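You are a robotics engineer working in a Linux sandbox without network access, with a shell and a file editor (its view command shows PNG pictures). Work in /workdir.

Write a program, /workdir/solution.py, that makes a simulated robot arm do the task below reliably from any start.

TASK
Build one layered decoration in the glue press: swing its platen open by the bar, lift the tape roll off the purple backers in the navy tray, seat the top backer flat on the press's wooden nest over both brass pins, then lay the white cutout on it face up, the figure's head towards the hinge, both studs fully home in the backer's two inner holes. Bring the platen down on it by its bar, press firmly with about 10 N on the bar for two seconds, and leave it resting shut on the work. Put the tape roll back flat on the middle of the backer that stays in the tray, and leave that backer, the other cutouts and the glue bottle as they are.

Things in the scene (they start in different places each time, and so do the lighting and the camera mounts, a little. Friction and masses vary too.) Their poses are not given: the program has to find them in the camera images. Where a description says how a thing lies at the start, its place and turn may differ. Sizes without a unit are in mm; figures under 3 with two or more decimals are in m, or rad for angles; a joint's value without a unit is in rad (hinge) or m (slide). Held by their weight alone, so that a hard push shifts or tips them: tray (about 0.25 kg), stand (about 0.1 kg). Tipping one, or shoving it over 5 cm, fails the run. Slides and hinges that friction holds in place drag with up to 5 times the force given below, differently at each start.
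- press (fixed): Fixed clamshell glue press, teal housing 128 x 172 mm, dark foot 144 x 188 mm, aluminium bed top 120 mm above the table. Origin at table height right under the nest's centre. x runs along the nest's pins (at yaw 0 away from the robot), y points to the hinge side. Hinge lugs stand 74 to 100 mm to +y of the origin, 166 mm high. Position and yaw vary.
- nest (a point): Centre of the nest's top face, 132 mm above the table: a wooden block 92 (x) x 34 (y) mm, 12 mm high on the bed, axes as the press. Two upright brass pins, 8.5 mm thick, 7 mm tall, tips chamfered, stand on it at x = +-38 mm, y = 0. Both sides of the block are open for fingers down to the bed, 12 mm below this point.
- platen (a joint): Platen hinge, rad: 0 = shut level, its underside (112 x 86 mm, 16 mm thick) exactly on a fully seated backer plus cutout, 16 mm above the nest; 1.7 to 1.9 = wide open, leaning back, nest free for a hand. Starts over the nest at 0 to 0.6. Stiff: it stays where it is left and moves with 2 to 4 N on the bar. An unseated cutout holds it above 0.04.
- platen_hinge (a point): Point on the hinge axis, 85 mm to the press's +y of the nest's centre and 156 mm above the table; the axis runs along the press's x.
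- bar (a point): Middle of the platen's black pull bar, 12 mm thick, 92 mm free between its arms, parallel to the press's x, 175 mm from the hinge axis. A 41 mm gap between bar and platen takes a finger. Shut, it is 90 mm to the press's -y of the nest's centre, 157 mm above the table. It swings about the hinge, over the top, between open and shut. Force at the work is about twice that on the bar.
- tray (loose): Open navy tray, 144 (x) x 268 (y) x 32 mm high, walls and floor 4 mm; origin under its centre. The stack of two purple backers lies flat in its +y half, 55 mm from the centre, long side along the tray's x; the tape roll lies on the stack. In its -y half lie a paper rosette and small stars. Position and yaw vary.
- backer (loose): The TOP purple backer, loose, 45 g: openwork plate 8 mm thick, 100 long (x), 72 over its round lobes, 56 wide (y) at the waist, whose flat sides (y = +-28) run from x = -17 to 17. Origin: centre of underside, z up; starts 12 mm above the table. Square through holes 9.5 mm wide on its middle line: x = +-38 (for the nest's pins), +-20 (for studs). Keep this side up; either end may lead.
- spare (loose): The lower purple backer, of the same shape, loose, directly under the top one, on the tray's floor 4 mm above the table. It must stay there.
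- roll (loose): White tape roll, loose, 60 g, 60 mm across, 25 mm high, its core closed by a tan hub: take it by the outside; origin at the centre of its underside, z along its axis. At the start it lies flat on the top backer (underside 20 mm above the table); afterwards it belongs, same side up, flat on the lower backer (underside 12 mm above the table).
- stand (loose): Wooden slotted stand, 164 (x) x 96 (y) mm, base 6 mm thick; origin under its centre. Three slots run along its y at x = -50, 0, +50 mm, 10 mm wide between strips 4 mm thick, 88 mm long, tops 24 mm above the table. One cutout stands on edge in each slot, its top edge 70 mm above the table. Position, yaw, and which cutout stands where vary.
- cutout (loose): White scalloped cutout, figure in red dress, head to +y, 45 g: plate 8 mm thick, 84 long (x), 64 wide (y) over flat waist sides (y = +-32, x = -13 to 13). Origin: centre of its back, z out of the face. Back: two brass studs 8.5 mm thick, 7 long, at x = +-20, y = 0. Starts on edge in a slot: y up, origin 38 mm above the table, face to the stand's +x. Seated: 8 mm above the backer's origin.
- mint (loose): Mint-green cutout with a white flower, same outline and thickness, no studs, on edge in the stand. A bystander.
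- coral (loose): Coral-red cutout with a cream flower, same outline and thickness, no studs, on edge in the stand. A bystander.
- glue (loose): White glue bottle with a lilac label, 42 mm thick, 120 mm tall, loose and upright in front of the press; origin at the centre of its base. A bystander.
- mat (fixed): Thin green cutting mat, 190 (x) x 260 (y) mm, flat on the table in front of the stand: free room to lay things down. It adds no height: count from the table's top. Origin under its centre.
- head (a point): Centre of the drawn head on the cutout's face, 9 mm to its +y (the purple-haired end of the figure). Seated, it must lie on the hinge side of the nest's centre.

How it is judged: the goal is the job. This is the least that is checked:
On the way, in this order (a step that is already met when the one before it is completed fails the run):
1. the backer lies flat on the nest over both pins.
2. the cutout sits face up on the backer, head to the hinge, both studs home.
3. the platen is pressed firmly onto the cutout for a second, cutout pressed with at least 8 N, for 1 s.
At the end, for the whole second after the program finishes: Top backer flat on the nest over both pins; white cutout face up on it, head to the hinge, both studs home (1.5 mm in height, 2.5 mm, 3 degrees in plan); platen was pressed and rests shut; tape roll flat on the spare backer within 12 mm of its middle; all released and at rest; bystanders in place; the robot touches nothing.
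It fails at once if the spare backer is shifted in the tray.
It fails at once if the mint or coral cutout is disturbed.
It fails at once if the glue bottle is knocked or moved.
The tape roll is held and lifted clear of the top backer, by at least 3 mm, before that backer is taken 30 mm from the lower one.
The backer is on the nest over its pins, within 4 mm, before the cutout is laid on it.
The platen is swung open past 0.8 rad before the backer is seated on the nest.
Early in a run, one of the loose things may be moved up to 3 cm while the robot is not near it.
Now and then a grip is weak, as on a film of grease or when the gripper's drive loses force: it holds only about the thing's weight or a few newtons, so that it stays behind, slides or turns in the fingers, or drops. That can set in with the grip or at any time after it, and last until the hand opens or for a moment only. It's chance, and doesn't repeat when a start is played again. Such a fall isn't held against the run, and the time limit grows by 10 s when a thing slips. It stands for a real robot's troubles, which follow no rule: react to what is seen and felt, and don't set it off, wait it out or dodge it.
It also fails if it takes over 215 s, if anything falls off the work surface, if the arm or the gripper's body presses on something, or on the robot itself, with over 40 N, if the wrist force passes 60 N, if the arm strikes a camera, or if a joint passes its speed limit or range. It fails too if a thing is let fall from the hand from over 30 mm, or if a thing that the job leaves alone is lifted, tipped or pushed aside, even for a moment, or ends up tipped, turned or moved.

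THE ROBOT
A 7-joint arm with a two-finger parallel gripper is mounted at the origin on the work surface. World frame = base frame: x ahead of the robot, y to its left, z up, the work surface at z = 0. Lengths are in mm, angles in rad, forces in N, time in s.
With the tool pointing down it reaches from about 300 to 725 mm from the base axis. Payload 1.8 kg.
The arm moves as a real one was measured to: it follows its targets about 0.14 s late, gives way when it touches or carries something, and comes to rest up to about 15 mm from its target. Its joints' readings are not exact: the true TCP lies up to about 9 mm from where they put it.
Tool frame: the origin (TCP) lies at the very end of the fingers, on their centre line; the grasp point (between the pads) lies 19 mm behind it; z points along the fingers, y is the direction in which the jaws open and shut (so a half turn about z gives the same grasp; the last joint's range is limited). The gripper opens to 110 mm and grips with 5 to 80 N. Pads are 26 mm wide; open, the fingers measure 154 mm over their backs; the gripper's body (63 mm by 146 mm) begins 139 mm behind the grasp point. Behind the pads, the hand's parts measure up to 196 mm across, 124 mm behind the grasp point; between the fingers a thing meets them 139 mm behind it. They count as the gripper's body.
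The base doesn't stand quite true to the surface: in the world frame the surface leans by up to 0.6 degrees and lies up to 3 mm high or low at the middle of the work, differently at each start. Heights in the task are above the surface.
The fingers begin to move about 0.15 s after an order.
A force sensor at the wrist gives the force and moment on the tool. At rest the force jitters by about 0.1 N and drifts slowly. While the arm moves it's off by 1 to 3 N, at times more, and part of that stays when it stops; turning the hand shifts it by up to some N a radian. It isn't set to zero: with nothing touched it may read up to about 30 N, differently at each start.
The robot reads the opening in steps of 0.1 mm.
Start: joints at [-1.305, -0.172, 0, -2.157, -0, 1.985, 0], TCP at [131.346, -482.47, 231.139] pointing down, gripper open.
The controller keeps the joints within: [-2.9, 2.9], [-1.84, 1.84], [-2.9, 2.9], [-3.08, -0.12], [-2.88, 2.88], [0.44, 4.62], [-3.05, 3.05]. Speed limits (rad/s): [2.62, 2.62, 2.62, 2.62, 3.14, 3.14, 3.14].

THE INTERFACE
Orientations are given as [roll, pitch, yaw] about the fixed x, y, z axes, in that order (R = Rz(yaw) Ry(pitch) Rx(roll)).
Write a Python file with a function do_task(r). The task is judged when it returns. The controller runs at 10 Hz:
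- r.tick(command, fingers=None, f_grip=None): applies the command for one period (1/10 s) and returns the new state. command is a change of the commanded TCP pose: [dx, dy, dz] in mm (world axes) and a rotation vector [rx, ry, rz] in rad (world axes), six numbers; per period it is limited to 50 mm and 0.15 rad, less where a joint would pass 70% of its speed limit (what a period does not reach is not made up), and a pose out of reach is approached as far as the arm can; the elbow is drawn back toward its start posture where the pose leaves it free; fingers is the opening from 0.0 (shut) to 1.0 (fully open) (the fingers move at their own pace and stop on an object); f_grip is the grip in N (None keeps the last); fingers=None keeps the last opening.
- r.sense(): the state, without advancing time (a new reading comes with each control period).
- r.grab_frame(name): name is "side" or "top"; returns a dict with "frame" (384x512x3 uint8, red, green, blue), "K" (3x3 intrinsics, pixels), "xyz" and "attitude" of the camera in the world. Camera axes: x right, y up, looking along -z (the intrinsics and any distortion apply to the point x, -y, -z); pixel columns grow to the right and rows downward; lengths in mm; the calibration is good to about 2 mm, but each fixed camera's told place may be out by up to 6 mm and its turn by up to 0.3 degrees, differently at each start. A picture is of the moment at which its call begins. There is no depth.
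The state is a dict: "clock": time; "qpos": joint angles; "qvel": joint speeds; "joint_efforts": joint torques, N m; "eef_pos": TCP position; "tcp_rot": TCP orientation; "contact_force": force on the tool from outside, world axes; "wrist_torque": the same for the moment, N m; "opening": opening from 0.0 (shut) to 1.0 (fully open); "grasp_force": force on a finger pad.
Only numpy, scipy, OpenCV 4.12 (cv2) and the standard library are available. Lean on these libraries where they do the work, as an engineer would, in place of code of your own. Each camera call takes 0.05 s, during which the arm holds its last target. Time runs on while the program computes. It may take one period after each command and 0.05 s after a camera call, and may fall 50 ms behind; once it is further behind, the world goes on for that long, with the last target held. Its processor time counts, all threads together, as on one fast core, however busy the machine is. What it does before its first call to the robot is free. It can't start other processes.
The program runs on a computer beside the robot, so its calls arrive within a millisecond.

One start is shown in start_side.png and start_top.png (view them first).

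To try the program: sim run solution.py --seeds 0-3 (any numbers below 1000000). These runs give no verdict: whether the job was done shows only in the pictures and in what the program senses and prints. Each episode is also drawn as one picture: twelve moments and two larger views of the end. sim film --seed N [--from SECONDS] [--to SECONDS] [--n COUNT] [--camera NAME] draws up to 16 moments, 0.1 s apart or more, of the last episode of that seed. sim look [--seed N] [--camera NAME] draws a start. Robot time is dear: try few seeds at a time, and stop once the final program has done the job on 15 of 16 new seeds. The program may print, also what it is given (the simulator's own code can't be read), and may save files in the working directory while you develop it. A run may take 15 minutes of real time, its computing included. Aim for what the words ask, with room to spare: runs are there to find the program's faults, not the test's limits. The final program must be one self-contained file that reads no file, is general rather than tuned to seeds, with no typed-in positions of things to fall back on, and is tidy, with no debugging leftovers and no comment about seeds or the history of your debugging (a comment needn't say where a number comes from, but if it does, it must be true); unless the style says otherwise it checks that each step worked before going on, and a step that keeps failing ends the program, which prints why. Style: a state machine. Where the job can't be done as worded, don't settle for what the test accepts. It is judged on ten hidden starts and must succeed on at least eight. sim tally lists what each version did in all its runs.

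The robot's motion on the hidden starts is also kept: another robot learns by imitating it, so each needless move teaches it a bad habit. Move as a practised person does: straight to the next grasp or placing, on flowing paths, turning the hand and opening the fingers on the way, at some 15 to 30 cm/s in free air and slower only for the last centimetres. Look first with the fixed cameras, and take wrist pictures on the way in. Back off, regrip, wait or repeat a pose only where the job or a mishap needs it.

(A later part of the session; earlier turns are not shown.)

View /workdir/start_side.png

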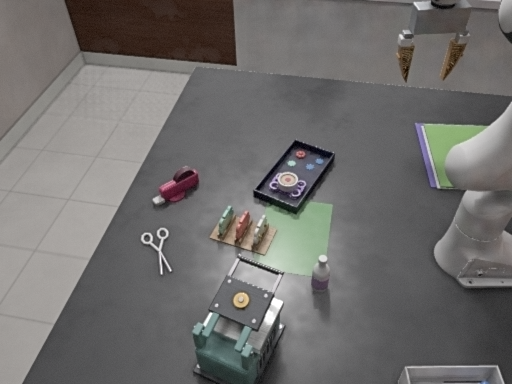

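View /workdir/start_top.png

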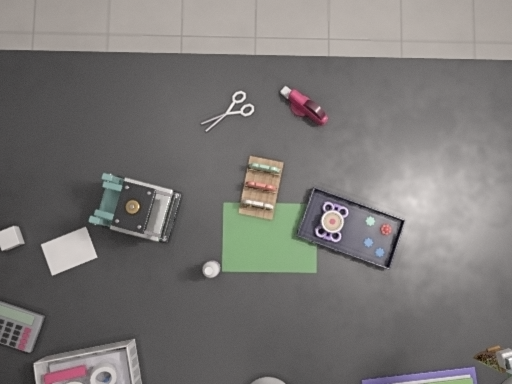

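```bash
cd /workdir; cat > probe1.py <<'E'
import pickle, numpy as np
from scipy.spatial.transform import Rotation as Rot
def do_task(r):
    log=[];pics=[]
    s=r.sense()
    P=np.array(s['eef_pos']);R=Rot.from_euler('xyz',s['tcp_rot'])
    def tick(p,Rn,f=None,tag=''):
        nonlocal P,R,s
        s=r.tick(np.r_[p-P,(Rn*R.inv()).as_rotvec()],fingers=f)
        P,R=p,Rn
        log.append(dict(s,cmd=P.copy(),cmdR=R.as_rotvec(),tag=tag))
    def snap():
        for n in('top','side'): pics.append((n,r.sense(),r.grab_frame(n)))
    def go(p,yaw,T,f=None,hold=8,tag='',pitch=0,pic=True):
        p=np.array(p,float);p0=P.copy();R0=R;d=(Rot.from_euler('xyz',[np.pi,pitch,yaw])*R0.inv()).as_rotvec()
        n=int(T*10)
        for i in range(1,n+1):
            u=i/n;u=u*u*(3-2*u)
            tick(p0+u*(p-p0),Rot.from_rotvec(u*d)*R0,f,tag)
        for i in range(hold): tick(P,R,f,tag+'h')
        if pic: snap()
    snap()
    go([480,-200,150],0,2.2,0.7,tag='a')
    go([480,-200,80],0,1,0.7,tag='b')
    for ax in range(3):
        for sg in(1,-1):
            e=np.eye(3)[ax]
            for i in range(20): tick(P+sg*0.5*e,R,None,'ramp%d'%ax)
            for i in range(4): tick(P,R,None,'ramp%dh'%ax)
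    go([560,-30,130],-1.57,1.5,0.3,tag='c')
    go([380,-30,60],-1.57,1.5,0.3,tag='d')
    go([380,-30,60],0,1.5,0.75,tag='e')
    go([420,0,280],0,1.3,0.35,tag='f',hold=0,pic=False)
    go([500,200,280],0,1.3,0.35,tag='g')
    go([500,280,260],0,1,0.55,tag='h')
    pickle.dump((log,pics),open('/workdir/data/p1.pkl','wb'))
E
sim run probe1.py --seeds 0
cat > a1.py <<'E'
import pickle,numpy as np,cv2
from scipy.spatial.transform import Rotation as Rot
np.set_printoptions(precision=2,suppress=True,linewidth=200)
log,pics=pickle.load(open('data/p1.pkl','rb'))
for l in log:
    e=(Rot.from_euler('xyz',l['tcp_rot'])*Rot.from_rotvec(l['cmdR']).inv()).as_rotvec()
    print('%.2f'%l['clock'],l['tag'],l['cmd'],l['eef_pos']-l['cmd'],np.degrees(e),l['contact_force'],'%.3f'%l['opening'])
ims=[p[2]['frame'][:,:,::-1] for p in pics]
cv2.imwrite('/tmp/a.png',np.vstack([np.hstack(ims[i:i+4]) for i in range(0,16,4)]))
E
python3 a1.py
```

View /tmp/a.png

```text
seed 0: ran (33.4 s)
  peaks (forces smoothed over 0.04 s; joint_speed as a share of its limit): {'wrist_N': 1.42, 'joint_speed': 0.58}
seed 0 drawn, picture: /workdir/pics/film_9_0.png
1 run
0.20 a [ 133.41 -480.64  230.77] [-2.06 -1.69  0.49] [-0.   -0.   -0.44] [ 1.99  4.59 -7.88] 1.000
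0.30 a [ 139.44 -475.76  229.37] [-7.24 -6.1   1.64] [ 0.02  0.03 -1.62] [ 1.47  4.35 -7.23] 0.918
0.40 a [ 149.   -468.02  227.14] [-13.03 -11.43   2.42] [ 0.18  0.13 -2.97] [ 0.62  4.25 -6.68] 0.731
0.50 a [ 161.71 -457.73  224.18] [-17.86 -16.47   2.29] [ 0.49  0.34 -4.07] [ 1.26  4.24 -6.89] 0.703
0.60 a [ 177.16 -445.22  220.58] [-21.27 -21.28   1.66] [ 0.75  0.6  -4.96] [ 0.43  3.79 -7.65] 0.700
0.70 a [ 194.98 -430.79  216.42] [-23.77 -25.39   1.32] [ 0.83  0.87 -5.68] [ 0.36  3.85 -7.52] 0.700
0.80 a [ 214.75 -414.78  211.81] [-25.61 -28.22   1.61] [ 0.8   1.07 -6.28] [ 0.76  4.41 -8.66] 0.700
0.90 a [ 236.11 -397.49  206.84] [-26.66 -29.74   2.39] [ 0.75  1.14 -6.77] [ 0.64  3.07 -8.08] 0.700
1.00 a [ 258.63 -379.25  201.59] [-27.46 -30.41   3.3 ] [ 0.66  1.14 -7.17] [ 2.08  4.63 -8.72] 0.700
1.10 a [ 281.95 -360.37  196.16] [-28.11 -30.5    4.02] [ 0.54  1.13 -7.45] [ 1.8   4.28 -8.02] 0.700
1.20 a [ 305.66 -341.17  190.63] [-28.58 -30.17   4.4 ] [ 0.41  1.12 -7.63] [ 3.04  5.94 -8.19] 0.700
1.30 a [ 329.37 -321.97  185.1 ] [-28.9  -29.41   4.64] [ 0.26  1.09 -7.7 ] [-0.22  3.91 -8.28] 0.700
1.40 a [ 352.68 -303.09  179.67] [-29.74 -27.82   5.76] [-0.01  1.   -7.65] [ 1.84  6.41 -8.74] 0.700
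1.50 a [ 375.21 -284.85  174.42] [-30.92 -25.64   7.87] [-0.37  0.88 -7.5 ] [ 2.16  6.   -7.78] 0.700
1.60 a [ 396.56 -267.56  169.45] [-31.57 -23.48   9.73] [-0.73  0.72 -7.22] [ 1.73  5.88 -6.53] 0.700
1.70 a [ 416.34 -251.55  164.84] [-31.9  -20.67   9.27] [-0.96  0.51 -6.85] [ 1.64  4.71 -7.68] 0.700
1.80 a [ 434.16 -237.12  160.68] [-31.82 -16.91   7.27] [-0.93  0.37 -6.4 ] [ 0.21  5.56 -8.32] 0.700
1.90 a [ 449.61 -224.61  157.08] [-30.04 -12.91   5.52] [-0.71  0.22 -5.85] [ 2.09  4.29 -7.85] 0.700
2.00 a [ 462.32 -214.32  154.12] [-26.46  -8.76   4.28] [-0.36  0.06 -5.2 ] [ 1.7   4.21 -7.36] 0.700
2.10 a [ 471.88 -206.58  151.89] [-21.7   -4.43   3.18] [ 0.02 -0.08 -4.42] [ 1.31  4.67 -6.72] 0.700
2.20 a [ 477.9  -201.7   150.49] [-16.54  -0.55   1.85] [ 0.25 -0.1  -3.47] [ 0.41  3.99 -7.56] 0.700
2.30 a [ 480. -200.  150.] [-10.74   3.63   0.15] [ 0.38 -0.06 -2.36] [ 1.61  5.36 -7.17] 0.700
2.40 ah [ 480. -200.  150.] [-6.18  6.91 -1.33] [ 0.48  0.   -1.5 ] [ 1.61  4.54 -8.28] 0.700
2.50 ah [ 480. -200.  150.] [-4.45  7.52 -1.95] [ 0.53  0.02 -1.16] [ 1.23  4.15 -7.82] 0.700
2.60 ah [ 480. -200.  150.] [-4.35  6.57 -1.88] [ 0.52  0.   -1.07] [ 1.03  3.86 -7.71] 0.700
2.70 ah [ 480. -200.  150.] [-4.58  5.49 -1.65] [ 0.51 -0.02 -1.05] [ 1.1   4.29 -7.98] 0.700
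2.80 ah [ 480. -200.  150.] [-4.72  4.98 -1.54] [ 0.52 -0.04 -1.05] [ 1.32  3.99 -7.91] 0.700
2.90 ah [ 480. -200.  150.] [-4.68  4.98 -1.47] [ 0.52 -0.05 -1.03] [ 1.33  3.87 -7.73] 0.700
3.00 ah [ 480. -200.  150.] [-4.58  5.19 -1.41] [ 0.52 -0.06 -1.  ] [ 1.12  3.62 -7.72] 0.700
3.10 ah [ 480. -200.  150.] [-4.49  5.37 -1.35] [ 0.53 -0.07 -0.96] [ 1.39  4.37 -7.71] 0.700
3.30 b [ 480.   -200.    148.04] [-4.44  5.44  0.67] [ 0.54 -0.07 -0.93] [ 1.31  4.06 -7.8 ] 0.700
3.40 b [ 480.   -200.    142.72] [-4.45  5.34  5.52] [ 0.54 -0.05 -0.91] [ 0.87  3.92 -7.29] 0.700
3.50 b [ 480.   -200.    134.88] [-3.53  4.91 11.34] [ 0.53 -0.09 -0.85] [ 1.26  4.49 -7.57] 0.700
3.60 b [ 480.   -200.    125.36] [-1.72  4.19 16.2 ] [ 0.54 -0.16 -0.76] [ 0.62  4.22 -7.86] 0.700
3.70 b [ 480. -200.  115.] [-0.14  3.53 18.54] [ 0.57 -0.21 -0.67] [ 1.22  3.52 -6.78] 0.700
3.80 b [ 480.   -200.    104.64] [ 0.51  3.21 18.25] [ 0.63 -0.18 -0.56] [ 1.72  3.55 -6.82] 0.700
3.90 b [ 480.   -200.     95.12] [ 0.5   3.16 16.16] [ 0.71 -0.11 -0.46] [ 1.48  3.41 -8.75] 0.700
4.00 b [ 480.   -200.     87.28] [ 0.28  3.27 12.99] [ 0.79 -0.03 -0.36] [ 0.23  4.59 -8.14] 0.700
4.10 b [ 480.   -200.     81.96] [0.06 3.43 9.02] [ 0.86  0.04 -0.27] [ 1.43  3.48 -8.01] 0.700
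4.20 b [ 480. -200.   80.] [-0.07  3.6   4.19] [ 0.92  0.11 -0.22] [ 1.59  3.51 -7.65] 0.700
4.30 bh [ 480. -200.   80.] [-0.08  3.72  0.45] [ 0.97  0.17 -0.2 ] [ 1.28  3.88 -7.89] 0.700
4.40 bh [ 480. -200.   80.] [ 0.02  3.7  -0.49] [ 0.97  0.19 -0.19] [ 0.81  4.1  -7.88] 0.700
4.50 bh [ 480. -200.   80.] [ 0.19  3.62 -0.47] [ 0.94  0.17 -0.18] [ 1.25  4.02 -7.65] 0.700
4.60 bh [ 480. -200.   80.] [ 0.26  3.58 -0.48] [ 0.92  0.16 -0.17] [ 1.22  4.14 -7.75] 0.700
4.70 bh [ 480. -200.   80.] [ 0.25  3.52 -0.5 ] [ 0.9   0.17 -0.17] [ 0.96  4.09 -7.65] 0.700
4.80 bh [ 480. -200.   80.] [ 0.22  3.44 -0.53] [ 0.88  0.18 -0.17] [ 1.16  4.04 -7.86] 0.700
4.90 bh [ 480. -200.   80.] [ 0.19  3.36 -0.55] [ 0.86  0.18 -0.17] [ 1.19  4.05 -7.77] 0.700
5.00 bh [ 480. -200.   80.] [ 0.16  3.27 -0.57] [ 0.85  0.19 -0.17] [ 1.04  4.02 -7.65] 0.700
5.20 ramp0 [ 480.5 -200.    80. ] [-0.36  3.21 -0.59] [ 0.82  0.2  -0.17] [ 0.9   3.97 -7.9 ] 0.700
5.30 ramp0 [ 481. -200.   80.] [-0.81  3.21 -0.6 ] [ 0.81  0.2  -0.16] [ 1.18  4.06 -7.89] 0.700
5.40 ramp0 [ 481.5 -200.    80. ] [-1.2   3.24 -0.58] [ 0.79  0.19 -0.15] [ 0.9   4.22 -7.93] 0.700
5.50 ramp0 [ 482. -200.   80.] [-1.59  3.33 -0.58] [ 0.77  0.19 -0.12] [ 0.85  3.85 -7.94] 0.700
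5.60 ramp0 [ 482.5 -200.    80. ] [-1.97  3.44 -0.58] [ 0.76  0.18 -0.1 ] [ 0.91  3.75 -7.77] 0.700
5.70 ramp0 [ 483. -200.   80.] [-2.34  3.54 -0.57] [ 0.74  0.18 -0.08] [ 0.89  4.06 -7.69] 0.700
5.80 ramp0 [ 483.5 -200.    80. ] [-2.73  3.62 -0.56] [ 0.72  0.17 -0.06] [ 1.11  4.01 -7.76] 0.700
5.90 ramp0 [ 484. -200.   80.] [-3.12  3.7  -0.56] [ 0.7   0.16 -0.04] [ 1.11  3.87 -7.54] 0.700
6.00 ramp0 [ 484.5 -200.    80. ] [-3.5   3.77 -0.55] [ 0.69  0.16 -0.02] [ 1.47  4.06 -7.51] 0.700
6.10 ramp0 [ 485. -200.   80.] [-3.89  3.85 -0.54] [ 0.67  0.15 -0.  ] [ 1.16  4.28 -7.55] 0.700
6.20 ramp0 [ 485.5 -200.    80. ] [-4.27  3.94 -0.53] [0.66 0.14 0.02] [ 1.14  4.08 -7.62] 0.700
6.30 ramp0 [ 486. -200.   80.] [-4.66  4.02 -0.52] [0.64 0.14 0.03] [ 0.97  3.89 -7.72] 0.700
6.40 ramp0 [ 486.5 -200.    80. ] [-5.05  4.11 -0.52] [0.63 0.13 0.05] [ 1.08  3.93 -7.85] 0.700
6.50 ramp0 [ 487. -200.   80.] [-5.43  4.2  -0.51] [0.61 0.13 0.07] [ 1.09  4.15 -7.7 ] 0.700
6.60 ramp0 [ 487.5 -200.    80. ] [-5.81  4.29 -0.49] [0.6  0.12 0.09] [ 1.1   3.91 -7.69] 0.700
6.70 ramp0 [ 488. -200.   80.] [-6.19  4.37 -0.47] [0.59 0.11 0.11] [ 1.28  4.09 -7.61] 0.700
6.80 ramp0 [ 488.5 -200.    80. ] [-6.47  4.42 -0.33] [0.57 0.1  0.13] [ 0.97  4.05 -7.67] 0.700
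6.90 ramp0 [ 489. -200.   80.] [-6.58  4.42 -0.11] [0.55 0.07 0.15] [ 0.74  3.93 -7.26] 0.700
7.00 ramp0 [ 489.5 -200.    80. ] [-6.61  4.37  0.07] [0.53 0.04 0.17] [ 0.98  4.34 -7.6 ] 0.700
7.10 ramp0 [ 490. -200.   80.] [-6.58  4.32  0.13] [0.52 0.02 0.19] [ 1.03  4.31 -7.56] 0.700
7.20 ramp0h [ 490. -200.   80.] [-6.08  4.26  0.1 ] [0.51 0.02 0.2 ] [ 1.    4.24 -7.75] 0.700
7.30 ramp0h [ 490. -200.   80.] [-5.77  4.2  -0.01] [0.51 0.02 0.21] [ 1.16  4.13 -7.8 ] 0.700
7.40 ramp0h [ 490. -200.   80.] [-5.68  4.14 -0.13] [0.5  0.03 0.21] [ 1.12  4.02 -7.61] 0.700
7.50 ramp0h [ 490. -200.   80.] [-5.68  4.08 -0.19] [0.5  0.03 0.21] [ 1.18  3.87 -7.72] 0.700
7.60 ramp0 [ 489.5 -200.    80. ] [-5.2   4.02 -0.19] [0.49 0.04 0.21] [ 1.11  4.03 -7.76] 0.700
7.70 ramp0 [ 489. -200.   80.] [-4.75  3.91 -0.21] [0.48 0.04 0.2 ] [ 1.12  4.09 -7.79] 0.700
7.80 ramp0 [ 488.5 -200.    80. ] [-4.33  3.74 -0.21] [0.48 0.05 0.18] [ 1.4   4.34 -7.77] 0.700
7.90 ramp0 [ 488. -200.   80.] [-3.91  3.53 -0.22] [0.47 0.05 0.16] [ 1.13  4.35 -7.72] 0.700
8.00 ramp0 [ 487.5 -200.    80. ] [-3.49  3.32 -0.21] [0.46 0.05 0.14] [ 1.11  4.15 -7.74] 0.700
8.10 ramp0 [ 487. -200.   80.] [-3.08  3.13 -0.22] [0.46 0.05 0.12] [ 1.42  4.41 -7.52] 0.700
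8.20 ramp0 [ 486.5 -200.    80. ] [-2.65  2.95 -0.22] [0.45 0.06 0.1 ] [ 1.2   4.14 -7.69] 0.700
8.30 ramp0 [ 486. -200.   80.] [-2.23  2.78 -0.23] [0.44 0.06 0.08] [ 1.41  4.09 -7.76] 0.700
8.40 ramp0 [ 485.5 -200.    80. ] [-1.8   2.6  -0.23] [0.44 0.06 0.06] [ 1.15  3.89 -7.57] 0.700
8.50 ramp0 [ 485. -200.   80.] [-1.37  2.42 -0.23] [0.43 0.06 0.05] [ 1.32  4.21 -7.66] 0.700
8.60 ramp0 [ 484.5 -200.    80. ] [-0.95  2.23 -0.24] [0.43 0.07 0.03] [ 1.18  4.03 -7.65] 0.700
8.70 ramp0 [ 484. -200.   80.] [-0.53  2.06 -0.24] [0.42 0.07 0.01] [ 1.25  4.   -7.67] 0.700
8.80 ramp0 [ 483.5 -200.    80. ] [-0.1   1.88 -0.24] [ 0.42  0.07 -0.01] [ 1.29  4.07 -7.65] 0.700
8.90 ramp0 [ 483. -200.   80.] [ 0.33  1.7  -0.24] [ 0.41  0.07 -0.03] [ 1.03  4.05 -7.82] 0.700
9.00 ramp0 [ 482.5 -200.    80. ] [ 0.76  1.52 -0.24] [ 0.41  0.08 -0.05] [ 1.07  3.99 -7.54] 0.700
9.10 ramp0 [ 482. -200.   80.] [ 1.18  1.35 -0.25] [ 0.4   0.08 -0.07] [ 0.96  4.17 -7.66] 0.700
9.20 ramp0 [ 481.5 -200.    80. ] [ 1.61  1.17 -0.24] [ 0.4   0.08 -0.08] [ 1.12  3.94 -7.76] 0.700
9.30 ramp0 [ 481. -200.   80.] [ 2.04  1.   -0.25] [ 0.4   0.08 -0.1 ] [ 1.1   3.93 -7.7 ] 0.700
9.40 ramp0 [ 480.5 -200.    80. ] [ 2.46  0.82 -0.26] [ 0.39  0.08 -0.12] [ 1.17  4.01 -7.57] 0.700
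9.50 ramp0 [ 480. -200.   80.] [ 2.85  0.66 -0.28] [ 0.39  0.09 -0.14] [ 0.96  4.04 -7.74] 0.700
9.60 ramp0h [ 480. -200.   80.] [ 2.63  0.56 -0.4 ] [ 0.39  0.11 -0.16] [ 1.39  3.89 -7.39] 0.700
9.70 ramp0h [ 480. -200.   80.] [ 2.45  0.52 -0.52] [ 0.4   0.12 -0.17] [ 1.11  3.93 -7.62] 0.700
9.80 ramp0h [ 480. -200.   80.] [ 2.38  0.52 -0.57] [ 0.4   0.13 -0.17] [ 1.14  4.11 -7.8 ] 0.700
9.90 ramp0h [ 480. -200.   80.] [ 2.38  0.54 -0.58] [ 0.39  0.13 -0.17] [ 1.06  4.09 -7.76] 0.700
10.00 ramp1 [ 480.  -199.5   80. ] [ 2.39  0.08 -0.58] [ 0.39  0.13 -0.16] [ 1.24  3.91 -7.65] 0.700
10.10 ramp1 [ 480. -199.   80.] [ 2.42 -0.22 -0.62] [ 0.39  0.14 -0.14] [ 1.21  3.84 -7.56] 0.700
10.20 ramp1 [ 480.  -198.5   80. ] [ 2.44 -0.32 -0.71] [ 0.39  0.15 -0.1 ] [ 1.09  4.06 -7.76] 0.700
10.30 ramp1 [ 480. -198.   80.] [ 2.47 -0.32 -0.84] [ 0.4   0.17 -0.04] [ 1.24  3.71 -7.46] 0.700
10.40 ramp1 [ 480.  -197.5   80. ] [ 2.5  -0.33 -0.96] [0.41 0.18 0.01] [ 1.01  4.11 -7.66] 0.700
10.50 ramp1 [ 480. -197.   80.] [ 2.52 -0.36 -1.07] [0.41 0.2  0.06] [ 1.28  4.05 -7.42] 0.700
10.60 ramp1 [ 480.  -196.5   80. ] [ 2.53 -0.42 -1.19] [0.42 0.21 0.1 ] [ 1.48  3.97 -7.42] 0.700
10.70 ramp1 [ 480. -196.   80.] [ 2.55 -0.49 -1.3 ] [0.42 0.23 0.15] [ 1.55  3.89 -7.42] 0.700
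10.80 ramp1 [ 480.  -195.5   80. ] [ 2.56 -0.57 -1.4 ] [0.43 0.24 0.19] [ 0.87  3.75 -7.66] 0.700
10.90 ramp1 [ 480. -195.   80.] [ 2.57 -0.63 -1.51] [0.43 0.26 0.24] [ 1.35  3.96 -7.41] 0.700
11.00 ramp1 [ 480.  -194.5   80. ] [ 2.59 -0.69 -1.63] [0.44 0.27 0.28] [ 1.41  3.97 -7.96] 0.700
11.10 ramp1 [ 480. -194.   80.] [ 2.6  -0.75 -1.74] [0.44 0.29 0.33] [ 1.16  3.55 -7.77] 0.700
11.20 ramp1 [ 480.  -193.5   80. ] [ 2.62 -0.81 -1.85] [0.45 0.3  0.37] [ 0.93  4.12 -7.91] 0.700
11.30 ramp1 [ 480. -193.   80.] [ 2.64 -0.87 -1.95] [0.45 0.31 0.42] [ 0.91  3.7  -7.58] 0.700
11.40 ramp1 [ 480.  -192.5   80. ] [ 2.65 -0.93 -2.07] [0.46 0.33 0.47] [ 0.93  3.76 -7.63] 0.700
11.50 ramp1 [ 480. -192.   80.] [ 2.66 -0.99 -2.18] [0.46 0.34 0.51] [ 0.97  3.98 -8.3 ] 0.700
11.60 ramp1 [ 480.  -191.5   80. ] [ 2.68 -1.04 -2.29] [0.47 0.36 0.56] [ 0.92  3.96 -7.73] 0.700
11.70 ramp1 [ 480. -191.   80.] [ 2.7  -1.11 -2.39] [0.47 0.37 0.6 ] [ 1.01  3.72 -7.81] 0.700
11.80 ramp1 [ 480.  -190.5   80. ] [ 2.71 -1.17 -2.51] [0.48 0.39 0.65] [ 1.28  3.95 -7.54] 0.700
11.90 ramp1 [ 480. -190.   80.] [ 2.72 -1.23 -2.62] [0.48 0.4  0.69] [ 1.45  3.77 -7.84] 0.700
12.00 ramp1h [ 480. -190.   80.] [ 2.75 -0.82 -2.71] [0.48 0.42 0.74] [ 1.34  3.82 -7.78] 0.700
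12.10 ramp1h [ 480. -190.   80.] [ 2.74 -0.6  -2.77] [0.49 0.42 0.76] [ 1.19  3.79 -7.98] 0.700
12.20 ramp1h [ 480. -190.   80.] [ 2.74 -0.57 -2.79] [0.48 0.43 0.77] [ 1.37  3.88 -7.62] 0.700
12.30 ramp1h [ 480. -190.   80.] [ 2.71 -0.64 -2.78] [0.48 0.43 0.76] [ 1.08  4.06 -7.89] 0.700
12.40 ramp1 [ 480.  -190.5   80. ] [ 2.67 -0.23 -2.79] [0.48 0.43 0.75] [ 1.01  4.07 -7.69] 0.700
12.50 ramp1 [ 480. -191.   80.] [ 2.59  0.05 -2.78] [0.48 0.43 0.72] [ 1.35  4.15 -7.63] 0.700
12.60 ramp1 [ 480.  -191.5   80. ] [ 2.44  0.18 -2.79] [0.47 0.43 0.68] [ 1.57  4.2  -7.51] 0.700
12.70 ramp1 [ 480. -192.   80.] [ 2.26  0.24 -2.79] [0.47 0.43 0.63] [ 1.26  3.86 -7.76] 0.700
12.80 ramp1 [ 480.  -192.5   80. ] [ 2.1   0.3  -2.78] [0.47 0.43 0.58] [ 1.13  4.3  -7.63] 0.700
12.90 ramp1 [ 480. -193.   80.] [ 1.92  0.41 -2.79] [0.47 0.43 0.54] [ 1.24  4.22 -7.68] 0.700
13.00 ramp1 [ 480.  -193.5   80. ] [ 1.78  0.52 -2.78] [0.46 0.43 0.49] [ 1.36  3.79 -7.7 ] 0.700
13.10 ramp1 [ 480. -194.   80.] [ 1.63  0.66 -2.79] [0.46 0.44 0.45] [ 1.38  4.24 -7.88] 0.700
13.20 ramp1 [ 480.  -194.5   80. ] [ 1.49  0.79 -2.79] [0.46 0.44 0.41] [ 1.25  4.14 -7.4 ] 0.700
13.30 ramp1 [ 480. -195.   80.] [ 1.33  0.92 -2.79] [0.45 0.44 0.37] [ 1.34  3.81 -8.12] 0.700
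13.40 ramp1 [ 480.  -195.5   80. ] [ 1.19  1.05 -2.79] [0.45 0.44 0.32] [ 1.11  4.03 -7.68] 0.700
13.50 ramp1 [ 480. -196.   80.] [ 1.04  1.19 -2.79] [0.45 0.44 0.28] [ 0.96  4.17 -7.76] 0.700
13.60 ramp1 [ 480.  -196.5   80. ] [ 0.89  1.33 -2.8 ] [0.45 0.44 0.24] [ 0.95  4.1  -7.86] 0.700
13.70 ramp1 [ 480. -197.   80.] [ 0.75  1.47 -2.79] [0.44 0.44 0.2 ] [ 1.23  4.05 -7.83] 0.700
13.80 ramp1 [ 480.  -197.5   80. ] [ 0.6   1.61 -2.79] [0.44 0.44 0.16] [ 0.94  3.79 -7.58] 0.700
13.90 ramp1 [ 480. -198.   80.] [ 0.46  1.77 -2.79] [0.44 0.44 0.12] [ 0.96  4.01 -7.5 ] 0.700
14.00 ramp1 [ 480.  -198.5   80. ] [ 0.32  1.93 -2.79] [0.44 0.45 0.08] [ 1.1   4.36 -7.37] 0.700
14.10 ramp1 [ 480. -199.   80.] [ 0.18  2.09 -2.79] [0.43 0.45 0.04] [ 0.92  4.36 -7.23] 0.700
14.20 ramp1 [ 480.  -199.5   80. ] [ 0.04  2.24 -2.8 ] [0.43 0.45 0.  ] [ 1.22  4.3  -7.67] 0.700
14.30 ramp1 [ 480. -200.   80.] [-0.1   2.41 -2.8 ] [ 0.43  0.45 -0.04] [ 1.21  4.37 -7.58] 0.700
14.40 ramp1h [ 480. -200.   80.] [-0.22  2.1  -2.79] [ 0.42  0.45 -0.07] [ 1.34  3.87 -7.85] 0.700
14.50 ramp1h [ 480. -200.   80.] [-0.29  1.93 -2.79] [ 0.42  0.45 -0.09] [ 1.15  4.26 -7.58] 0.700
14.60 ramp1h [ 480. -200.   80.] [-0.31  1.91 -2.8 ] [ 0.42  0.45 -0.1 ] [ 1.23  4.33 -7.54] 0.700
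14.70 ramp1h [ 480. -200.   80.] [-0.3   1.92 -2.8 ] [ 0.42  0.45 -0.09] [ 1.21  3.93 -7.45] 0.700
14.80 ramp2 [ 480.  -200.    80.5] [-0.31  1.91 -3.3 ] [ 0.42  0.45 -0.1 ] [ 1.07  3.98 -7.75] 0.700
14.90 ramp2 [ 480. -200.   81.] [-0.31  1.91 -3.79] [ 0.42  0.45 -0.1 ] [ 0.97  4.   -7.64] 0.700
15.00 ramp2 [ 480.  -200.    81.5] [-0.31  1.91 -4.3 ] [ 0.42  0.45 -0.1 ] [ 1.09  4.03 -7.75] 0.700
15.10 ramp2 [ 480. -200.   82.] [-0.3   1.91 -4.79] [ 0.42  0.45 -0.1 ] [ 1.33  4.22 -7.63] 0.700
15.20 ramp2 [ 480.  -200.    82.5] [-0.3   1.91 -5.29] [ 0.42  0.45 -0.1 ] [ 0.96  3.93 -7.68] 0.700
15.30 ramp2 [ 480. -200.   83.] [-0.3   1.91 -5.79] [ 0.42  0.45 -0.1 ] [ 1.25  4.06 -7.73] 0.700
15.40 ramp2 [ 480.  -200.    83.5] [-0.3   1.91 -6.3 ] [ 0.42  0.45 -0.1 ] [ 1.1   4.1  -7.69] 0.700
15.50 ramp2 [ 480. -200.   84.] [-0.31  1.91 -6.8 ] [ 0.42  0.45 -0.1 ] [ 1.3   3.91 -7.77] 0.700
15.60 ramp2 [ 480.  -200.    84.5] [-0.31  1.91 -7.3 ] [ 0.42  0.45 -0.1 ] [ 1.05  3.75 -7.52] 0.700
< truncated lines 158-162 >
...[ 0.41  0.42 -0.09] [ 1.49  4.16 -7.51] 0.700
16.20 ramp2 [ 480.  -200.    87.5] [ 0.3   1.66 -9.69] [ 0.39  0.38 -0.09] [ 1.18  3.88 -7.98] 0.700
16.30 ramp2 [ 480. -200.   88.] [ 0.59  1.54 -9.75] [ 0.37  0.33 -0.1 ] [ 1.26  3.79 -7.86] 0.700
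16.40 ramp2 [ 480.  -200.    88.5] [ 0.86  1.43 -9.77] [ 0.35  0.28 -0.09] [ 0.66  3.81 -7.64] 0.700
16.50 ramp2 [ 480. -200.   89.] [ 1.1   1.32 -9.79] [ 0.33  0.23 -0.09] [ 1.21  4.21 -7.8 ] 0.700
16.60 ramp2 [ 480.  -200.    89.5] [ 1.32  1.22 -9.82] [ 0.31  0.18 -0.09] [ 1.08  3.96 -7.67] 0.700
16.70 ramp2 [ 480. -200.   90.] [ 1.54  1.13 -9.86] [ 0.29  0.14 -0.1 ] [ 0.95  4.27 -7.87] 0.700
16.80 ramp2h [ 480. -200.   90.] [ 1.75  1.05 -9.44] [ 0.27  0.09 -0.09] [ 1.26  4.22 -7.72] 0.700
16.90 ramp2h [ 480. -200.   90.] [ 1.86  0.99 -9.18] [ 0.26  0.07 -0.1 ] [ 1.43  4.23 -7.77] 0.700
17.00 ramp2h [ 480. -200.   90.] [ 1.89  0.98 -9.11] [ 0.26  0.06 -0.09] [ 1.16  3.98 -7.73] 0.700
17.10 ramp2h [ 480. -200.   90.] [ 1.89  0.98 -9.11] [ 0.26  0.06 -0.09] [ 1.3   4.22 -7.79] 0.700
17.20 ramp2 [ 480.  -200.    89.5] [ 1.9   0.98 -8.61] [ 0.26  0.06 -0.09] [ 1.24  3.87 -7.75] 0.700
17.30 ramp2 [ 480. -200.   89.] [ 1.89  0.99 -8.12] [ 0.26  0.06 -0.09] [ 1.04  3.85 -7.86] 0.700
17.40 ramp2 [ 480.  -200.    88.5] [ 1.89  0.98 -7.61] [ 0.26  0.06 -0.09] [ 0.92  3.98 -7.71] 0.700
17.50 ramp2 [ 480. -200.   88.] [ 1.89  0.98 -7.11] [ 0.26  0.06 -0.09] [ 1.    3.96 -7.81] 0.700
17.60 ramp2 [ 480.  -200.    87.5] [ 1.9   0.98 -6.61] [ 0.26  0.06 -0.09] [ 1.14  3.85 -7.96] 0.700
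17.70 ramp2 [ 480. -200.   87.] [ 1.89  0.99 -6.11] [ 0.26  0.06 -0.09] [ 1.24  4.05 -7.89] 0.700
17.80 ramp2 [ 480.  -200.    86.5] [ 1.89  0.98 -5.61] [ 0.26  0.06 -0.09] [ 1.15  4.3  -7.87] 0.700
17.90 ramp2 [ 480. -200.   86.] [ 1.89  0.98 -5.11] [ 0.26  0.06 -0.09] [ 1.08  4.09 -7.75] 0.700
18.00 ramp2 [ 480.  -200.    85.5] [ 1.9   0.98 -4.61] [ 0.26  0.06 -0.1 ] [ 1.27  4.16 -7.73] 0.700
18.10 ramp2 [ 480. -200.   85.] [ 1.9   0.98 -4.11] [ 0.26  0.06 -0.09] [ 1.27  3.92 -7.95] 0.700
18.20 ramp2 [ 480.  -200.    84.5] [ 1.9   0.97 -3.61] [ 0.26  0.06 -0.1 ] [ 1.15  4.09 -7.95] 0.700
18.30 ramp2 [ 480. -200.   84.] [ 1.9   0.98 -3.11] [ 0.26  0.06 -0.09] [ 1.39  3.94 -7.82] 0.700
18.40 ramp2 [ 480.  -200.    83.5] [ 1.89  0.98 -2.61] [ 0.26  0.06 -0.09] [ 1.31  4.01 -7.93] 0.700
18.50 ramp2 [ 480. -200.   83.] [ 1.89  0.98 -2.11] [ 0.26  0.06 -0.09] [ 1.07  3.82 -7.8 ] 0.700
18.60 ramp2 [ 480.  -200.    82.5] [ 1.89  0.98 -1.61] [ 0.26  0.06 -0.1 ] [ 0.93  4.02 -7.65] 0.700
18.70 ramp2 [ 480. -200.   82.] [ 1.89  0.98 -1.11] [ 0.26  0.06 -0.09] [ 1.29  3.98 -7.92] 0.700
18.80 ramp2 [ 480.  -200.    81.5] [ 1.9   0.98 -0.61] [ 0.26  0.06 -0.09] [ 1.13  3.98 -8.2 ] 0.700
18.90 ramp2 [ 480. -200.   81.] [ 1.89  0.98 -0.11] [ 0.26  0.06 -0.09] [ 1.11  4.01 -8.01] 0.700
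19.00 ramp2 [ 480.  -200.    80.5] [1.89 0.98 0.39] [ 0.26  0.06 -0.09] [ 1.03  3.77 -7.82] 0.700
19.10 ramp2 [ 480. -200.   80.] [1.9  0.98 0.89] [ 0.26  0.06 -0.09] [ 1.28  4.03 -7.87] 0.700
19.20 ramp2h [ 480. -200.   80.] [1.86 1.   0.86] [ 0.26  0.06 -0.09] [ 1.21  3.85 -7.8 ] 0.700
19.30 ramp2h [ 480. -200.   80.] [1.81 1.02 0.83] [ 0.26  0.07 -0.09] [ 0.92  4.   -7.81] 0.700
19.40 ramp2h [ 480. -200.   80.] [1.79 1.02 0.8 ] [ 0.26  0.07 -0.09] [ 0.97  3.8  -7.94] 0.700
19.50 ramp2h [ 480. -200.   80.] [1.78 1.02 0.8 ] [ 0.26  0.07 -0.1 ] [ 1.01  4.01 -7.86] 0.700
19.60 c [ 481.02 -197.83   80.64] [ 0.76 -1.14  0.16] [0.26 0.07 1.05] [ 1.21  4.04 -7.82] 0.700
19.70 c [ 483.89 -191.74   82.43] [-1.96 -6.88 -1.63] [0.26 0.06 3.59] [ 1.03  3.32 -8.37] 0.617
19.80 c [ 488.32 -182.32   85.2 ] [ -5.21 -13.4   -4.4 ] [0.27 0.06 6.03] [ 0.16  3.69 -7.93] 0.358
19.90 c [ 494.03 -170.18   88.77] [ -8.09 -18.39  -7.97] [0.27 0.06 8.19] [-1.22  2.3  -7.71] 0.307
20.00 c [ 500.74 -155.93   92.96] [ -9.69 -21.1  -11.61] [ 0.26 -0.02 10.01] [ 1.56  3.61 -8.85] 0.301
20.10 c [ 508.16 -140.16   97.6 ] [-10.02 -22.06 -14.08] [ 0.25 -0.12 11.44] [ 2.22  1.83 -8.73] 0.300
20.20 c [ 516.01 -123.49  102.5 ] [-10.01 -21.92 -15.11] [ 0.29 -0.17 12.49] [ 0.93  3.3  -7.02] 0.300
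20.30 c [ 523.99 -106.51  107.5 ] [ -9.84 -21.31 -14.96] [ 0.32 -0.21 13.21] [ 1.89  5.18 -7.73] 0.300
20.40 c [531.84 -89.84 112.4 ] [ -9.75 -20.28 -13.99] [ 0.35 -0.28 13.57] [ 1.66  4.84 -7.19] 0.300
20.50 c [539.26 -74.07 117.04] [ -9.83 -18.72 -12.41] [ 0.37 -0.36 13.41] [ 0.48  3.9  -8.2 ] 0.300
20.60 c [545.97 -59.82 121.23] [ -9.95 -16.47 -10.29] [ 0.39 -0.45 12.67] [ 3.83  4.4  -8.19] 0.300
20.70 c [551.68 -47.68 124.8 ] [ -9.96 -13.51  -7.75] [ 0.41 -0.55 11.43] [ 3.55  4.72 -9.41] 0.300
20.80 c [556.11 -38.26 127.57] [-9.52 -9.87 -5.08] [ 0.44 -0.63  9.72] [ 1.86  4.05 -7.1 ] 0.300
20.90 c [558.98 -32.17 129.36] [-8.15 -5.6  -2.86] [ 0.48 -0.69  7.56] [ 2.64  4.85 -8.66] 0.300
21.00 c [560. -30. 130.] [-5.8  -0.68 -1.25] [ 0.52 -0.7   4.95] [ 1.81  4.61 -7.45] 0.300
21.10 ch [560. -30. 130.] [-3.65  2.86 -0.66] [ 0.57 -0.67  2.93] [ 3.27  5.17 -7.26] 0.300
21.20 ch [560. -30. 130.] [-2.74  3.43 -1.13] [ 0.59 -0.62  2.11] [ 2.77  4.6  -7.19] 0.300
21.30 ch [560. -30. 130.] [-2.6   2.84 -1.86] [ 0.61 -0.56  1.78] [ 2.49  5.19 -7.88] 0.300
21.40 ch [560. -30. 130.] [-2.7   2.03 -2.3 ] [ 0.61 -0.52  1.64] [ 2.66  5.03 -7.67] 0.300
21.50 ch [560. -30. 130.] [-2.75  1.38 -2.37] [ 0.6  -0.51  1.58] [ 2.46  4.69 -7.93] 0.300
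21.60 ch [560. -30. 130.] [-2.69  1.07 -2.31] [ 0.59 -0.52  1.55] [ 2.83  4.59 -7.67] 0.300
21.70 ch [560. -30. 130.] [-2.63  1.07 -2.27] [ 0.58 -0.52  1.55] [ 2.46  4.59 -7.87] 0.300
21.80 ch [560. -30. 130.] [-2.61  1.16 -2.26] [ 0.56 -0.52  1.56] [ 2.76  4.74 -7.72] 0.300
22.00 d [557.71 -30.   129.11] [-0.33  1.24 -1.38] [ 0.55 -0.52  1.57] [ 2.51  4.85 -7.5 ] 0.300
22.10 d [551.25 -30.   126.6 ] [5.92 1.11 1.07] [ 0.54 -0.49  1.56] [ 2.61  4.63 -7.33] 0.300
22.20 d [541.28 -30.   122.72] [14.57  0.85  3.84] [ 0.54 -0.34  1.53] [ 3.11  4.8  -7.37] 0.300
22.30 d [528.43 -30.   117.72] [22.07  0.62  4.09] [0.56 0.21 1.48] [ 3.63  5.46 -7.3 ] 0.300
22.40 d [513.33 -30.   111.85] [28.78  0.26  2.42] [0.56 0.65 1.4 ] [ 3.03  5.15 -7.64] 0.300
22.50 d [496.64 -30.   105.36] [33.53 -0.21  0.74] [0.5  0.93 1.3 ] [ 2.68  4.44 -7.12] 0.300
22.60 d [478.99 -30.    98.49] [36.   -0.66  0.09] [0.4  1.13 1.19] [ 1.38  4.92 -6.81] 0.300
22.70 d [461.01 -30.    91.51] [36.63 -1.1   0.4 ] [0.29 1.25 1.07] [ 2.73  5.14 -6.67] 0.300
22.80 d [443.36 -30.    84.64] [35.78 -1.51  0.98] [0.17 1.32 0.94] [ 2.34  4.63 -8.38] 0.300
22.90 d [426.67 -30.    78.15] [33.67 -1.87  1.23] [0.06 1.37 0.8 ] [ 2.37  5.65 -7.46] 0.300
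23.00 d [411.57 -30.    72.28] [30.46 -2.16  0.87] [-0.04  1.42  0.66] [ 0.79  4.72 -8.04] 0.300
23.10 d [398.72 -30.    67.28] [26.28 -2.37 -0.06] [-0.11  1.46  0.52] [ 1.29  5.79 -7.48] 0.300
23.20 d [388.75 -30.    63.4 ] [21.21 -2.48 -1.41] [-0.16  1.49  0.39] [ 0.88  5.   -7.65] 0.300
23.30 d [382.29 -30.    60.89] [15.31 -2.51 -3.05] [-0.2   1.49  0.28] [ 2.06  4.59 -7.07] 0.300
23.40 d [380. -30.  60.] [ 8.62 -2.47 -4.89] [-0.23  1.45  0.2 ] [ 1.98  4.6  -7.63] 0.300
23.50 dh [380. -30.  60.] [ 3.49 -2.4  -6.01] [-0.25  1.38  0.16] [ 1.98  5.38 -8.38] 0.300
23.60 dh [380. -30.  60.] [ 1.75 -2.34 -5.89] [-0.26  1.28  0.16] [ 2.75  4.61 -7.72] 0.300
23.70 dh [380. -30.  60.] [ 1.87 -2.31 -5.4 ] [-0.26  1.19  0.16] [ 2.35  4.42 -7.32] 0.300
23.80 dh [380. -30.  60.] [ 2.16 -2.3  -5.29] [-0.25  1.14  0.15] [ 2.84  4.55 -7.64] 0.300
23.90 dh [380. -30.  60.] [ 2.22 -2.28 -5.27] [-0.24  1.13  0.15] [ 2.78  4.58 -7.8 ] 0.300
24.00 dh [380. -30.  60.] [ 2.23 -2.25 -5.27] [-0.23  1.13  0.15] [ 2.48  4.38 -7.86] 0.300
24.10 dh [380. -30.  60.] [ 2.23 -2.21 -5.26] [-0.22  1.13  0.14] [ 2.68  4.42 -7.89] 0.300
24.20 dh [380. -30.  60.] [ 2.24 -2.17 -5.26] [-0.21  1.13  0.14] [ 2.83  4.47 -7.78] 0.300
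24.40 e [380. -30.  60.] [ 2.25 -2.05 -5.26] [-0.21  1.12 -0.85] [ 2.64  4.44 -7.95] 0.300
24.50 e [380. -30.  60.] [ 2.28 -1.78 -5.25] [-0.2   1.12 -3.04] [ 2.47  3.96 -7.91] 0.382
24.60 e [380. -30.  60.] [ 2.33 -1.34 -5.24] [-0.13  1.11 -5.45] [ 2.58  4.56 -6.95] 0.672
24.70 e [380. -30.  60.] [ 2.39 -0.76 -5.22] [-0.    1.1  -7.71] [ 1.88  4.58 -7.87] 0.740
24.80 e [380. -30.  60.] [ 2.44 -0.13 -5.22] [ 0.16  1.1  -9.63] [ 1.39  4.58 -7.52] 0.748
24.90 e [380. -30.  60.] [ 2.44 -0.03 -5.23] [  0.23   1.11 -11.09] [ 2.01  5.19 -7.96] 0.750
25.00 e [380. -30.  60.] [ 2.38 -0.26 -5.28] [  0.22   1.11 -12.13] [ 1.06  3.88 -8.13] 0.750
25.10 e [380. -30.  60.] [ 2.31 -0.53 -5.37] [  0.2    1.13 -12.86] [ 1.65  4.88 -8.14] 0.750
25.20 e [380. -30.  60.] [ 2.22 -0.75 -5.49] [  0.18   1.14 -13.22] [ 2.34  3.76 -6.71] 0.750
25.30 e [380. -30.  60.] [ 2.13 -0.91 -5.64] [  0.15   1.15 -13.06] [ 1.51  3.57 -7.22] 0.750
25.40 e [380. -30.  60.] [ 2.05 -1.03 -5.81] [  0.13   1.17 -12.33] [ 0.87  4.98 -7.45] 0.750
25.50 e [380. -30.  60.] [ 1.98 -1.09 -5.97] [  0.12   1.18 -11.1 ] [ 2.21  4.19 -8.07] 0.750
25.60 e [380. -30.  60.] [ 1.93 -1.1  -6.07] [ 0.12  1.18 -9.38] [ 1.97  3.15 -8.43] 0.750
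25.70 e [380. -30.  60.] [ 1.94 -1.02 -6.11] [ 0.13  1.18 -7.21] [ 0.39  3.72 -7.23] 0.750
25.80 e [380. -30.  60.] [ 1.96 -0.85 -6.1 ] [ 0.16  1.17 -4.58] [ 0.61  3.87 -8.08] 0.750
25.90 eh [380. -30.  60.] [ 1.98 -0.71 -6.09] [ 0.17  1.17 -2.53] [ 1.14  4.35 -7.76] 0.750
26.00 eh [380. -30.  60.] [ 1.98 -0.71 -6.09] [ 0.18  1.17 -1.68] [ 1.1   4.05 -7.45] 0.750
26.10 eh [380. -30.  60.] [ 1.98 -0.71 -6.09] [ 0.19  1.17 -1.33] [ 1.21  3.92 -7.14] 0.750
26.20 eh [380. -30.  60.] [ 1.99 -0.69 -6.08] [ 0.19  1.17 -1.17] [ 0.93  3.78 -7.79] 0.750
26.30 eh [380. -30.  60.] [ 2.02 -0.44 -6.07] [ 0.18  1.16 -1.06] [ 1.29  4.07 -7.99] 0.750
26.40 eh [380. -30.  60.] [ 2.08  0.15 -6.05] [ 0.15  1.16 -0.95] [ 1.35  3.6  -7.55] 0.750
26.50 eh [380. -30.  60.] [ 2.16  0.87 -6.02] [ 0.11  1.16 -0.82] [ 1.04  4.03 -7.4 ] 0.750
26.60 eh [380. -30.  60.] [ 2.24  1.56 -5.98] [ 0.08  1.16 -0.69] [ 0.8   3.99 -7.43] 0.750
26.80 f [380.67 -29.49  63.71] [ 1.73  2.   -9.56] [ 0.03  1.14 -0.51] [ 0.88  3.68 -7.9 ] 0.750
26.90 f [382.55 -28.09  74.02] [  0.71   0.94 -18.67] [ 0.    0.97 -0.44] [ 0.84  3.87 -8.53] 0.668
27.00 f [385.41 -25.94  89.74] [ -1.65  -0.35 -30.01] [-0.04  0.87 -0.28] [-0.1   3.49 -8.48] 0.407
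27.10 f [389.03 -23.23 109.67] [ -4.49  -1.71 -39.34] [-0.09  1.04 -0.01] [ 2.08  4.05 -9.35] 0.357
27.20 f [393.2 -20.1 132.6] [ -5.49  -3.23 -44.68] [-0.19  1.11  0.35] [-0.51  3.28 -8.22] 0.351
27.30 f [397.7  -16.73 157.33] [ -5.2   -4.76 -46.38] [-0.3   1.    0.73] [  2.07   3.49 -10.26] 0.351
27.40 f [402.3  -13.27 182.67] [ -4.67  -5.62 -45.58] [-0.33  0.79  1.  ] [ 0.81  3.77 -7.45] 0.350
27.50 f [406.8  -9.9 207.4] [ -4.36  -6.08 -43.21] [-0.35  0.55  1.1 ] [ 1.61  5.28 -5.68] 0.350
27.60 f [410.97  -6.77 230.33] [ -4.15  -6.24 -39.72] [-0.38  0.33  1.13] [ 0.82  4.52 -6.57] 0.350
27.70 f [414.59  -4.06 250.26] [ -3.73  -6.09 -35.16] [-0.42  0.14  1.14] [ 0.78  4.16 -7.87] 0.350
27.80 f [417.45  -1.91 265.98] [ -2.8   -5.65 -29.4 ] [-0.46 -0.    1.14] [ 2.06  5.4  -6.98] 0.350
27.90 f [419.33  -0.51 276.29] [ -1.32  -4.85 -22.13] [-0.49 -0.13  1.14] [ 2.56  2.74 -7.4 ] 0.350
28.00 f [420.   0. 280.] [  0.33  -3.71 -12.91] [-0.51 -0.27  1.16] [ 1.75  4.26 -6.47] 0.350
28.10 g [421.35   3.37 280.  ] [ 0.44 -5.84 -5.63] [-0.51 -0.41  1.17] [ 1.74  3.72 -6.62] 0.350
28.20 g [425.1   12.74 280.  ] [ -2.44 -12.74  -3.26] [-0.45 -0.53  1.12] [ 0.84  3.36 -7.77] 0.350
28.30 g [430.81  27.04 280.  ] [ -7.81 -21.07  -3.01] [-0.4  -0.55  1.01] [ 0.31  3.67 -7.41] 0.350
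28.40 g [438.06  45.15 280.  ] [-13.36 -28.76  -2.87] [-0.41 -0.52  0.86] [ 0.02  2.72 -6.9 ] 0.350
28.50 g [446.4  66.  280. ] [-17.56 -34.93  -2.43] [-0.51 -0.48  0.75] [-0.84  2.27 -7.82] 0.350
28.60 g [455.39  88.48 280.  ] [-20.1  -38.57  -1.95] [-0.61 -0.46  0.71] [ 1.11  2.8  -9.41] 0.350
28.70 g [464.61 111.52 280.  ] [-20.92 -39.81  -1.73] [-0.7  -0.51  0.73] [ 1.4   3.56 -6.07] 0.350
28.80 g [473.6 134.  280. ] [-20.76 -39.3   -1.9 ] [-0.78 -0.54  0.77] [ 0.99  2.83 -6.69] 0.350
28.90 g [481.94 154.85 280.  ] [-19.89 -37.37  -2.34] [-0.84 -0.53  0.82] [ 1.01  3.67 -7.82] 0.350
29.00 g [489.19 172.96 280.  ] [-18.21 -33.61  -2.89] [-0.79 -0.5   0.84] [ 2.76  4.18 -5.99] 0.350
29.10 g [494.9  187.26 280.  ] [-15.49 -27.81  -3.52] [-0.6  -0.48  0.85] [ 2.74  5.54 -7.02] 0.350
29.20 g [498.65 196.63 280.  ] [-11.78 -20.16  -4.22] [-0.34 -0.47  0.85] [ 1.19  2.99 -7.58] 0.350
29.30 g [500. 200. 280.] [ -7.11 -10.93  -5.  ] [-0.08 -0.44  0.85] [ 0.18  4.48 -6.67] 0.350
29.40 gh [500. 200. 280.] [-2.94 -3.85 -5.76] [ 0.11 -0.39  0.86] [ 0.73  4.43 -7.26] 0.350
29.50 gh [500. 200. 280.] [-0.82 -1.45 -6.15] [ 0.19 -0.34  0.85] [ 1.1   5.04 -7.62] 0.350
29.60 gh [500. 200. 280.] [-0.23 -1.54 -5.89] [ 0.21 -0.31  0.81] [ 0.79  4.25 -8.08] 0.350
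29.70 gh [500. 200. 280.] [-0.06 -2.07 -5.37] [ 0.22 -0.29  0.75] [ 1.35  3.92 -8.2 ] 0.350
29.80 gh [500. 200. 280.] [ 0.06 -2.27 -5.06] [ 0.25 -0.29  0.73] [ 0.96  4.1  -7.62] 0.350
29.90 gh [500. 200. 280.] [ 0.02 -2.19 -4.98] [ 0.27 -0.28  0.73] [ 1.15  4.28 -7.99] 0.350
30.00 gh [500. 200. 280.] [-0.09 -2.   -4.96] [ 0.29 -0.27  0.75] [ 1.06  4.15 -7.98] 0.350
30.10 gh [500. 200. 280.] [-0.18 -1.82 -4.93] [ 0.31 -0.26  0.77] [ 1.09  3.94 -7.52] 0.350
30.30 h [500.   202.24 279.44] [-0.3  -3.77 -4.33] [ 0.34 -0.25  0.77] [ 1.4   3.88 -7.82] 0.350
30.40 h [500.   208.32 277.92] [-0.75 -8.71 -2.83] [ 0.35 -0.25  0.74] [ 1.63  3.52 -7.7 ] 0.433
30.50 h [500.   217.28 275.68] [ -1.92 -14.04  -1.01] [ 0.35 -0.2   0.7 ] [ 1.34  3.56 -7.76] 0.535
30.60 h [500.   228.16 272.96] [ -3.52 -18.09   0.55] [ 0.36 -0.09  0.66] [ 1.24  2.95 -7.52] 0.548
30.70 h [500. 240. 270.] [ -5.28 -20.43   1.45] [0.36 0.1  0.63] [ 0.31  4.08 -7.46] 0.550
30.80 h [500.   251.84 267.04] [ -6.62 -20.84   1.65] [0.39 0.29 0.62] [ 0.64  4.23 -7.55] 0.550
30.90 h [500.   262.72 264.32] [ -7.26 -19.23   1.15] [0.47 0.41 0.62] [ 1.04  3.69 -7.62] 0.550
31.00 h [500.   271.68 262.08] [ -7.65 -16.07   0.08] [0.56 0.52 0.63] [ 0.62  4.64 -7.07] 0.550
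31.10 h [500.   277.76 260.56] [ -7.87 -11.71  -1.36] [0.65 0.64 0.64] [ 1.08  3.86 -7.15] 0.550
31.20 h [500. 280. 260.] [-7.81 -6.29 -3.06] [0.7  0.75 0.65] [ 1.06  4.68 -7.53] 0.550
31.30 hh [500. 280. 260.] [-7.48 -2.   -4.36] [0.7  0.82 0.68] [ 1.18  5.08 -7.98] 0.550
31.40 hh [500. 280. 260.] [-6.9  -0.45 -4.69] [0.71 0.82 0.69] [ 0.96  4.11 -7.67] 0.550
31.50 hh [500. 280. 260.] [-6.31 -0.43 -4.35] [0.74 0.78 0.66] [ 0.76  4.18 -7.39] 0.550
31.60 hh [500. 280. 260.] [-5.71 -0.82 -3.96] [0.76 0.74 0.6 ] [ 1.02  3.66 -7.48] 0.550
31.70 hh [500. 280. 260.] [-5.38 -1.11 -3.79] [0.76 0.72 0.56] [ 1.18  4.03 -7.63] 0.550
31.80 hh [500. 280. 260.] [-5.33 -1.17 -3.77] [0.75 0.71 0.55] [ 1.09  3.8  -7.52] 0.550
31.90 hh [500. 280. 260.] [-5.36 -1.1  -3.78] [0.75 0.71 0.56] [ 0.98  4.03 -7.93] 0.550
32.00 hh [500. 280. 260.] [-5.4  -1.03 -3.79] [0.74 0.71 0.57] [ 1.2   4.06 -7.68] 0.550
```

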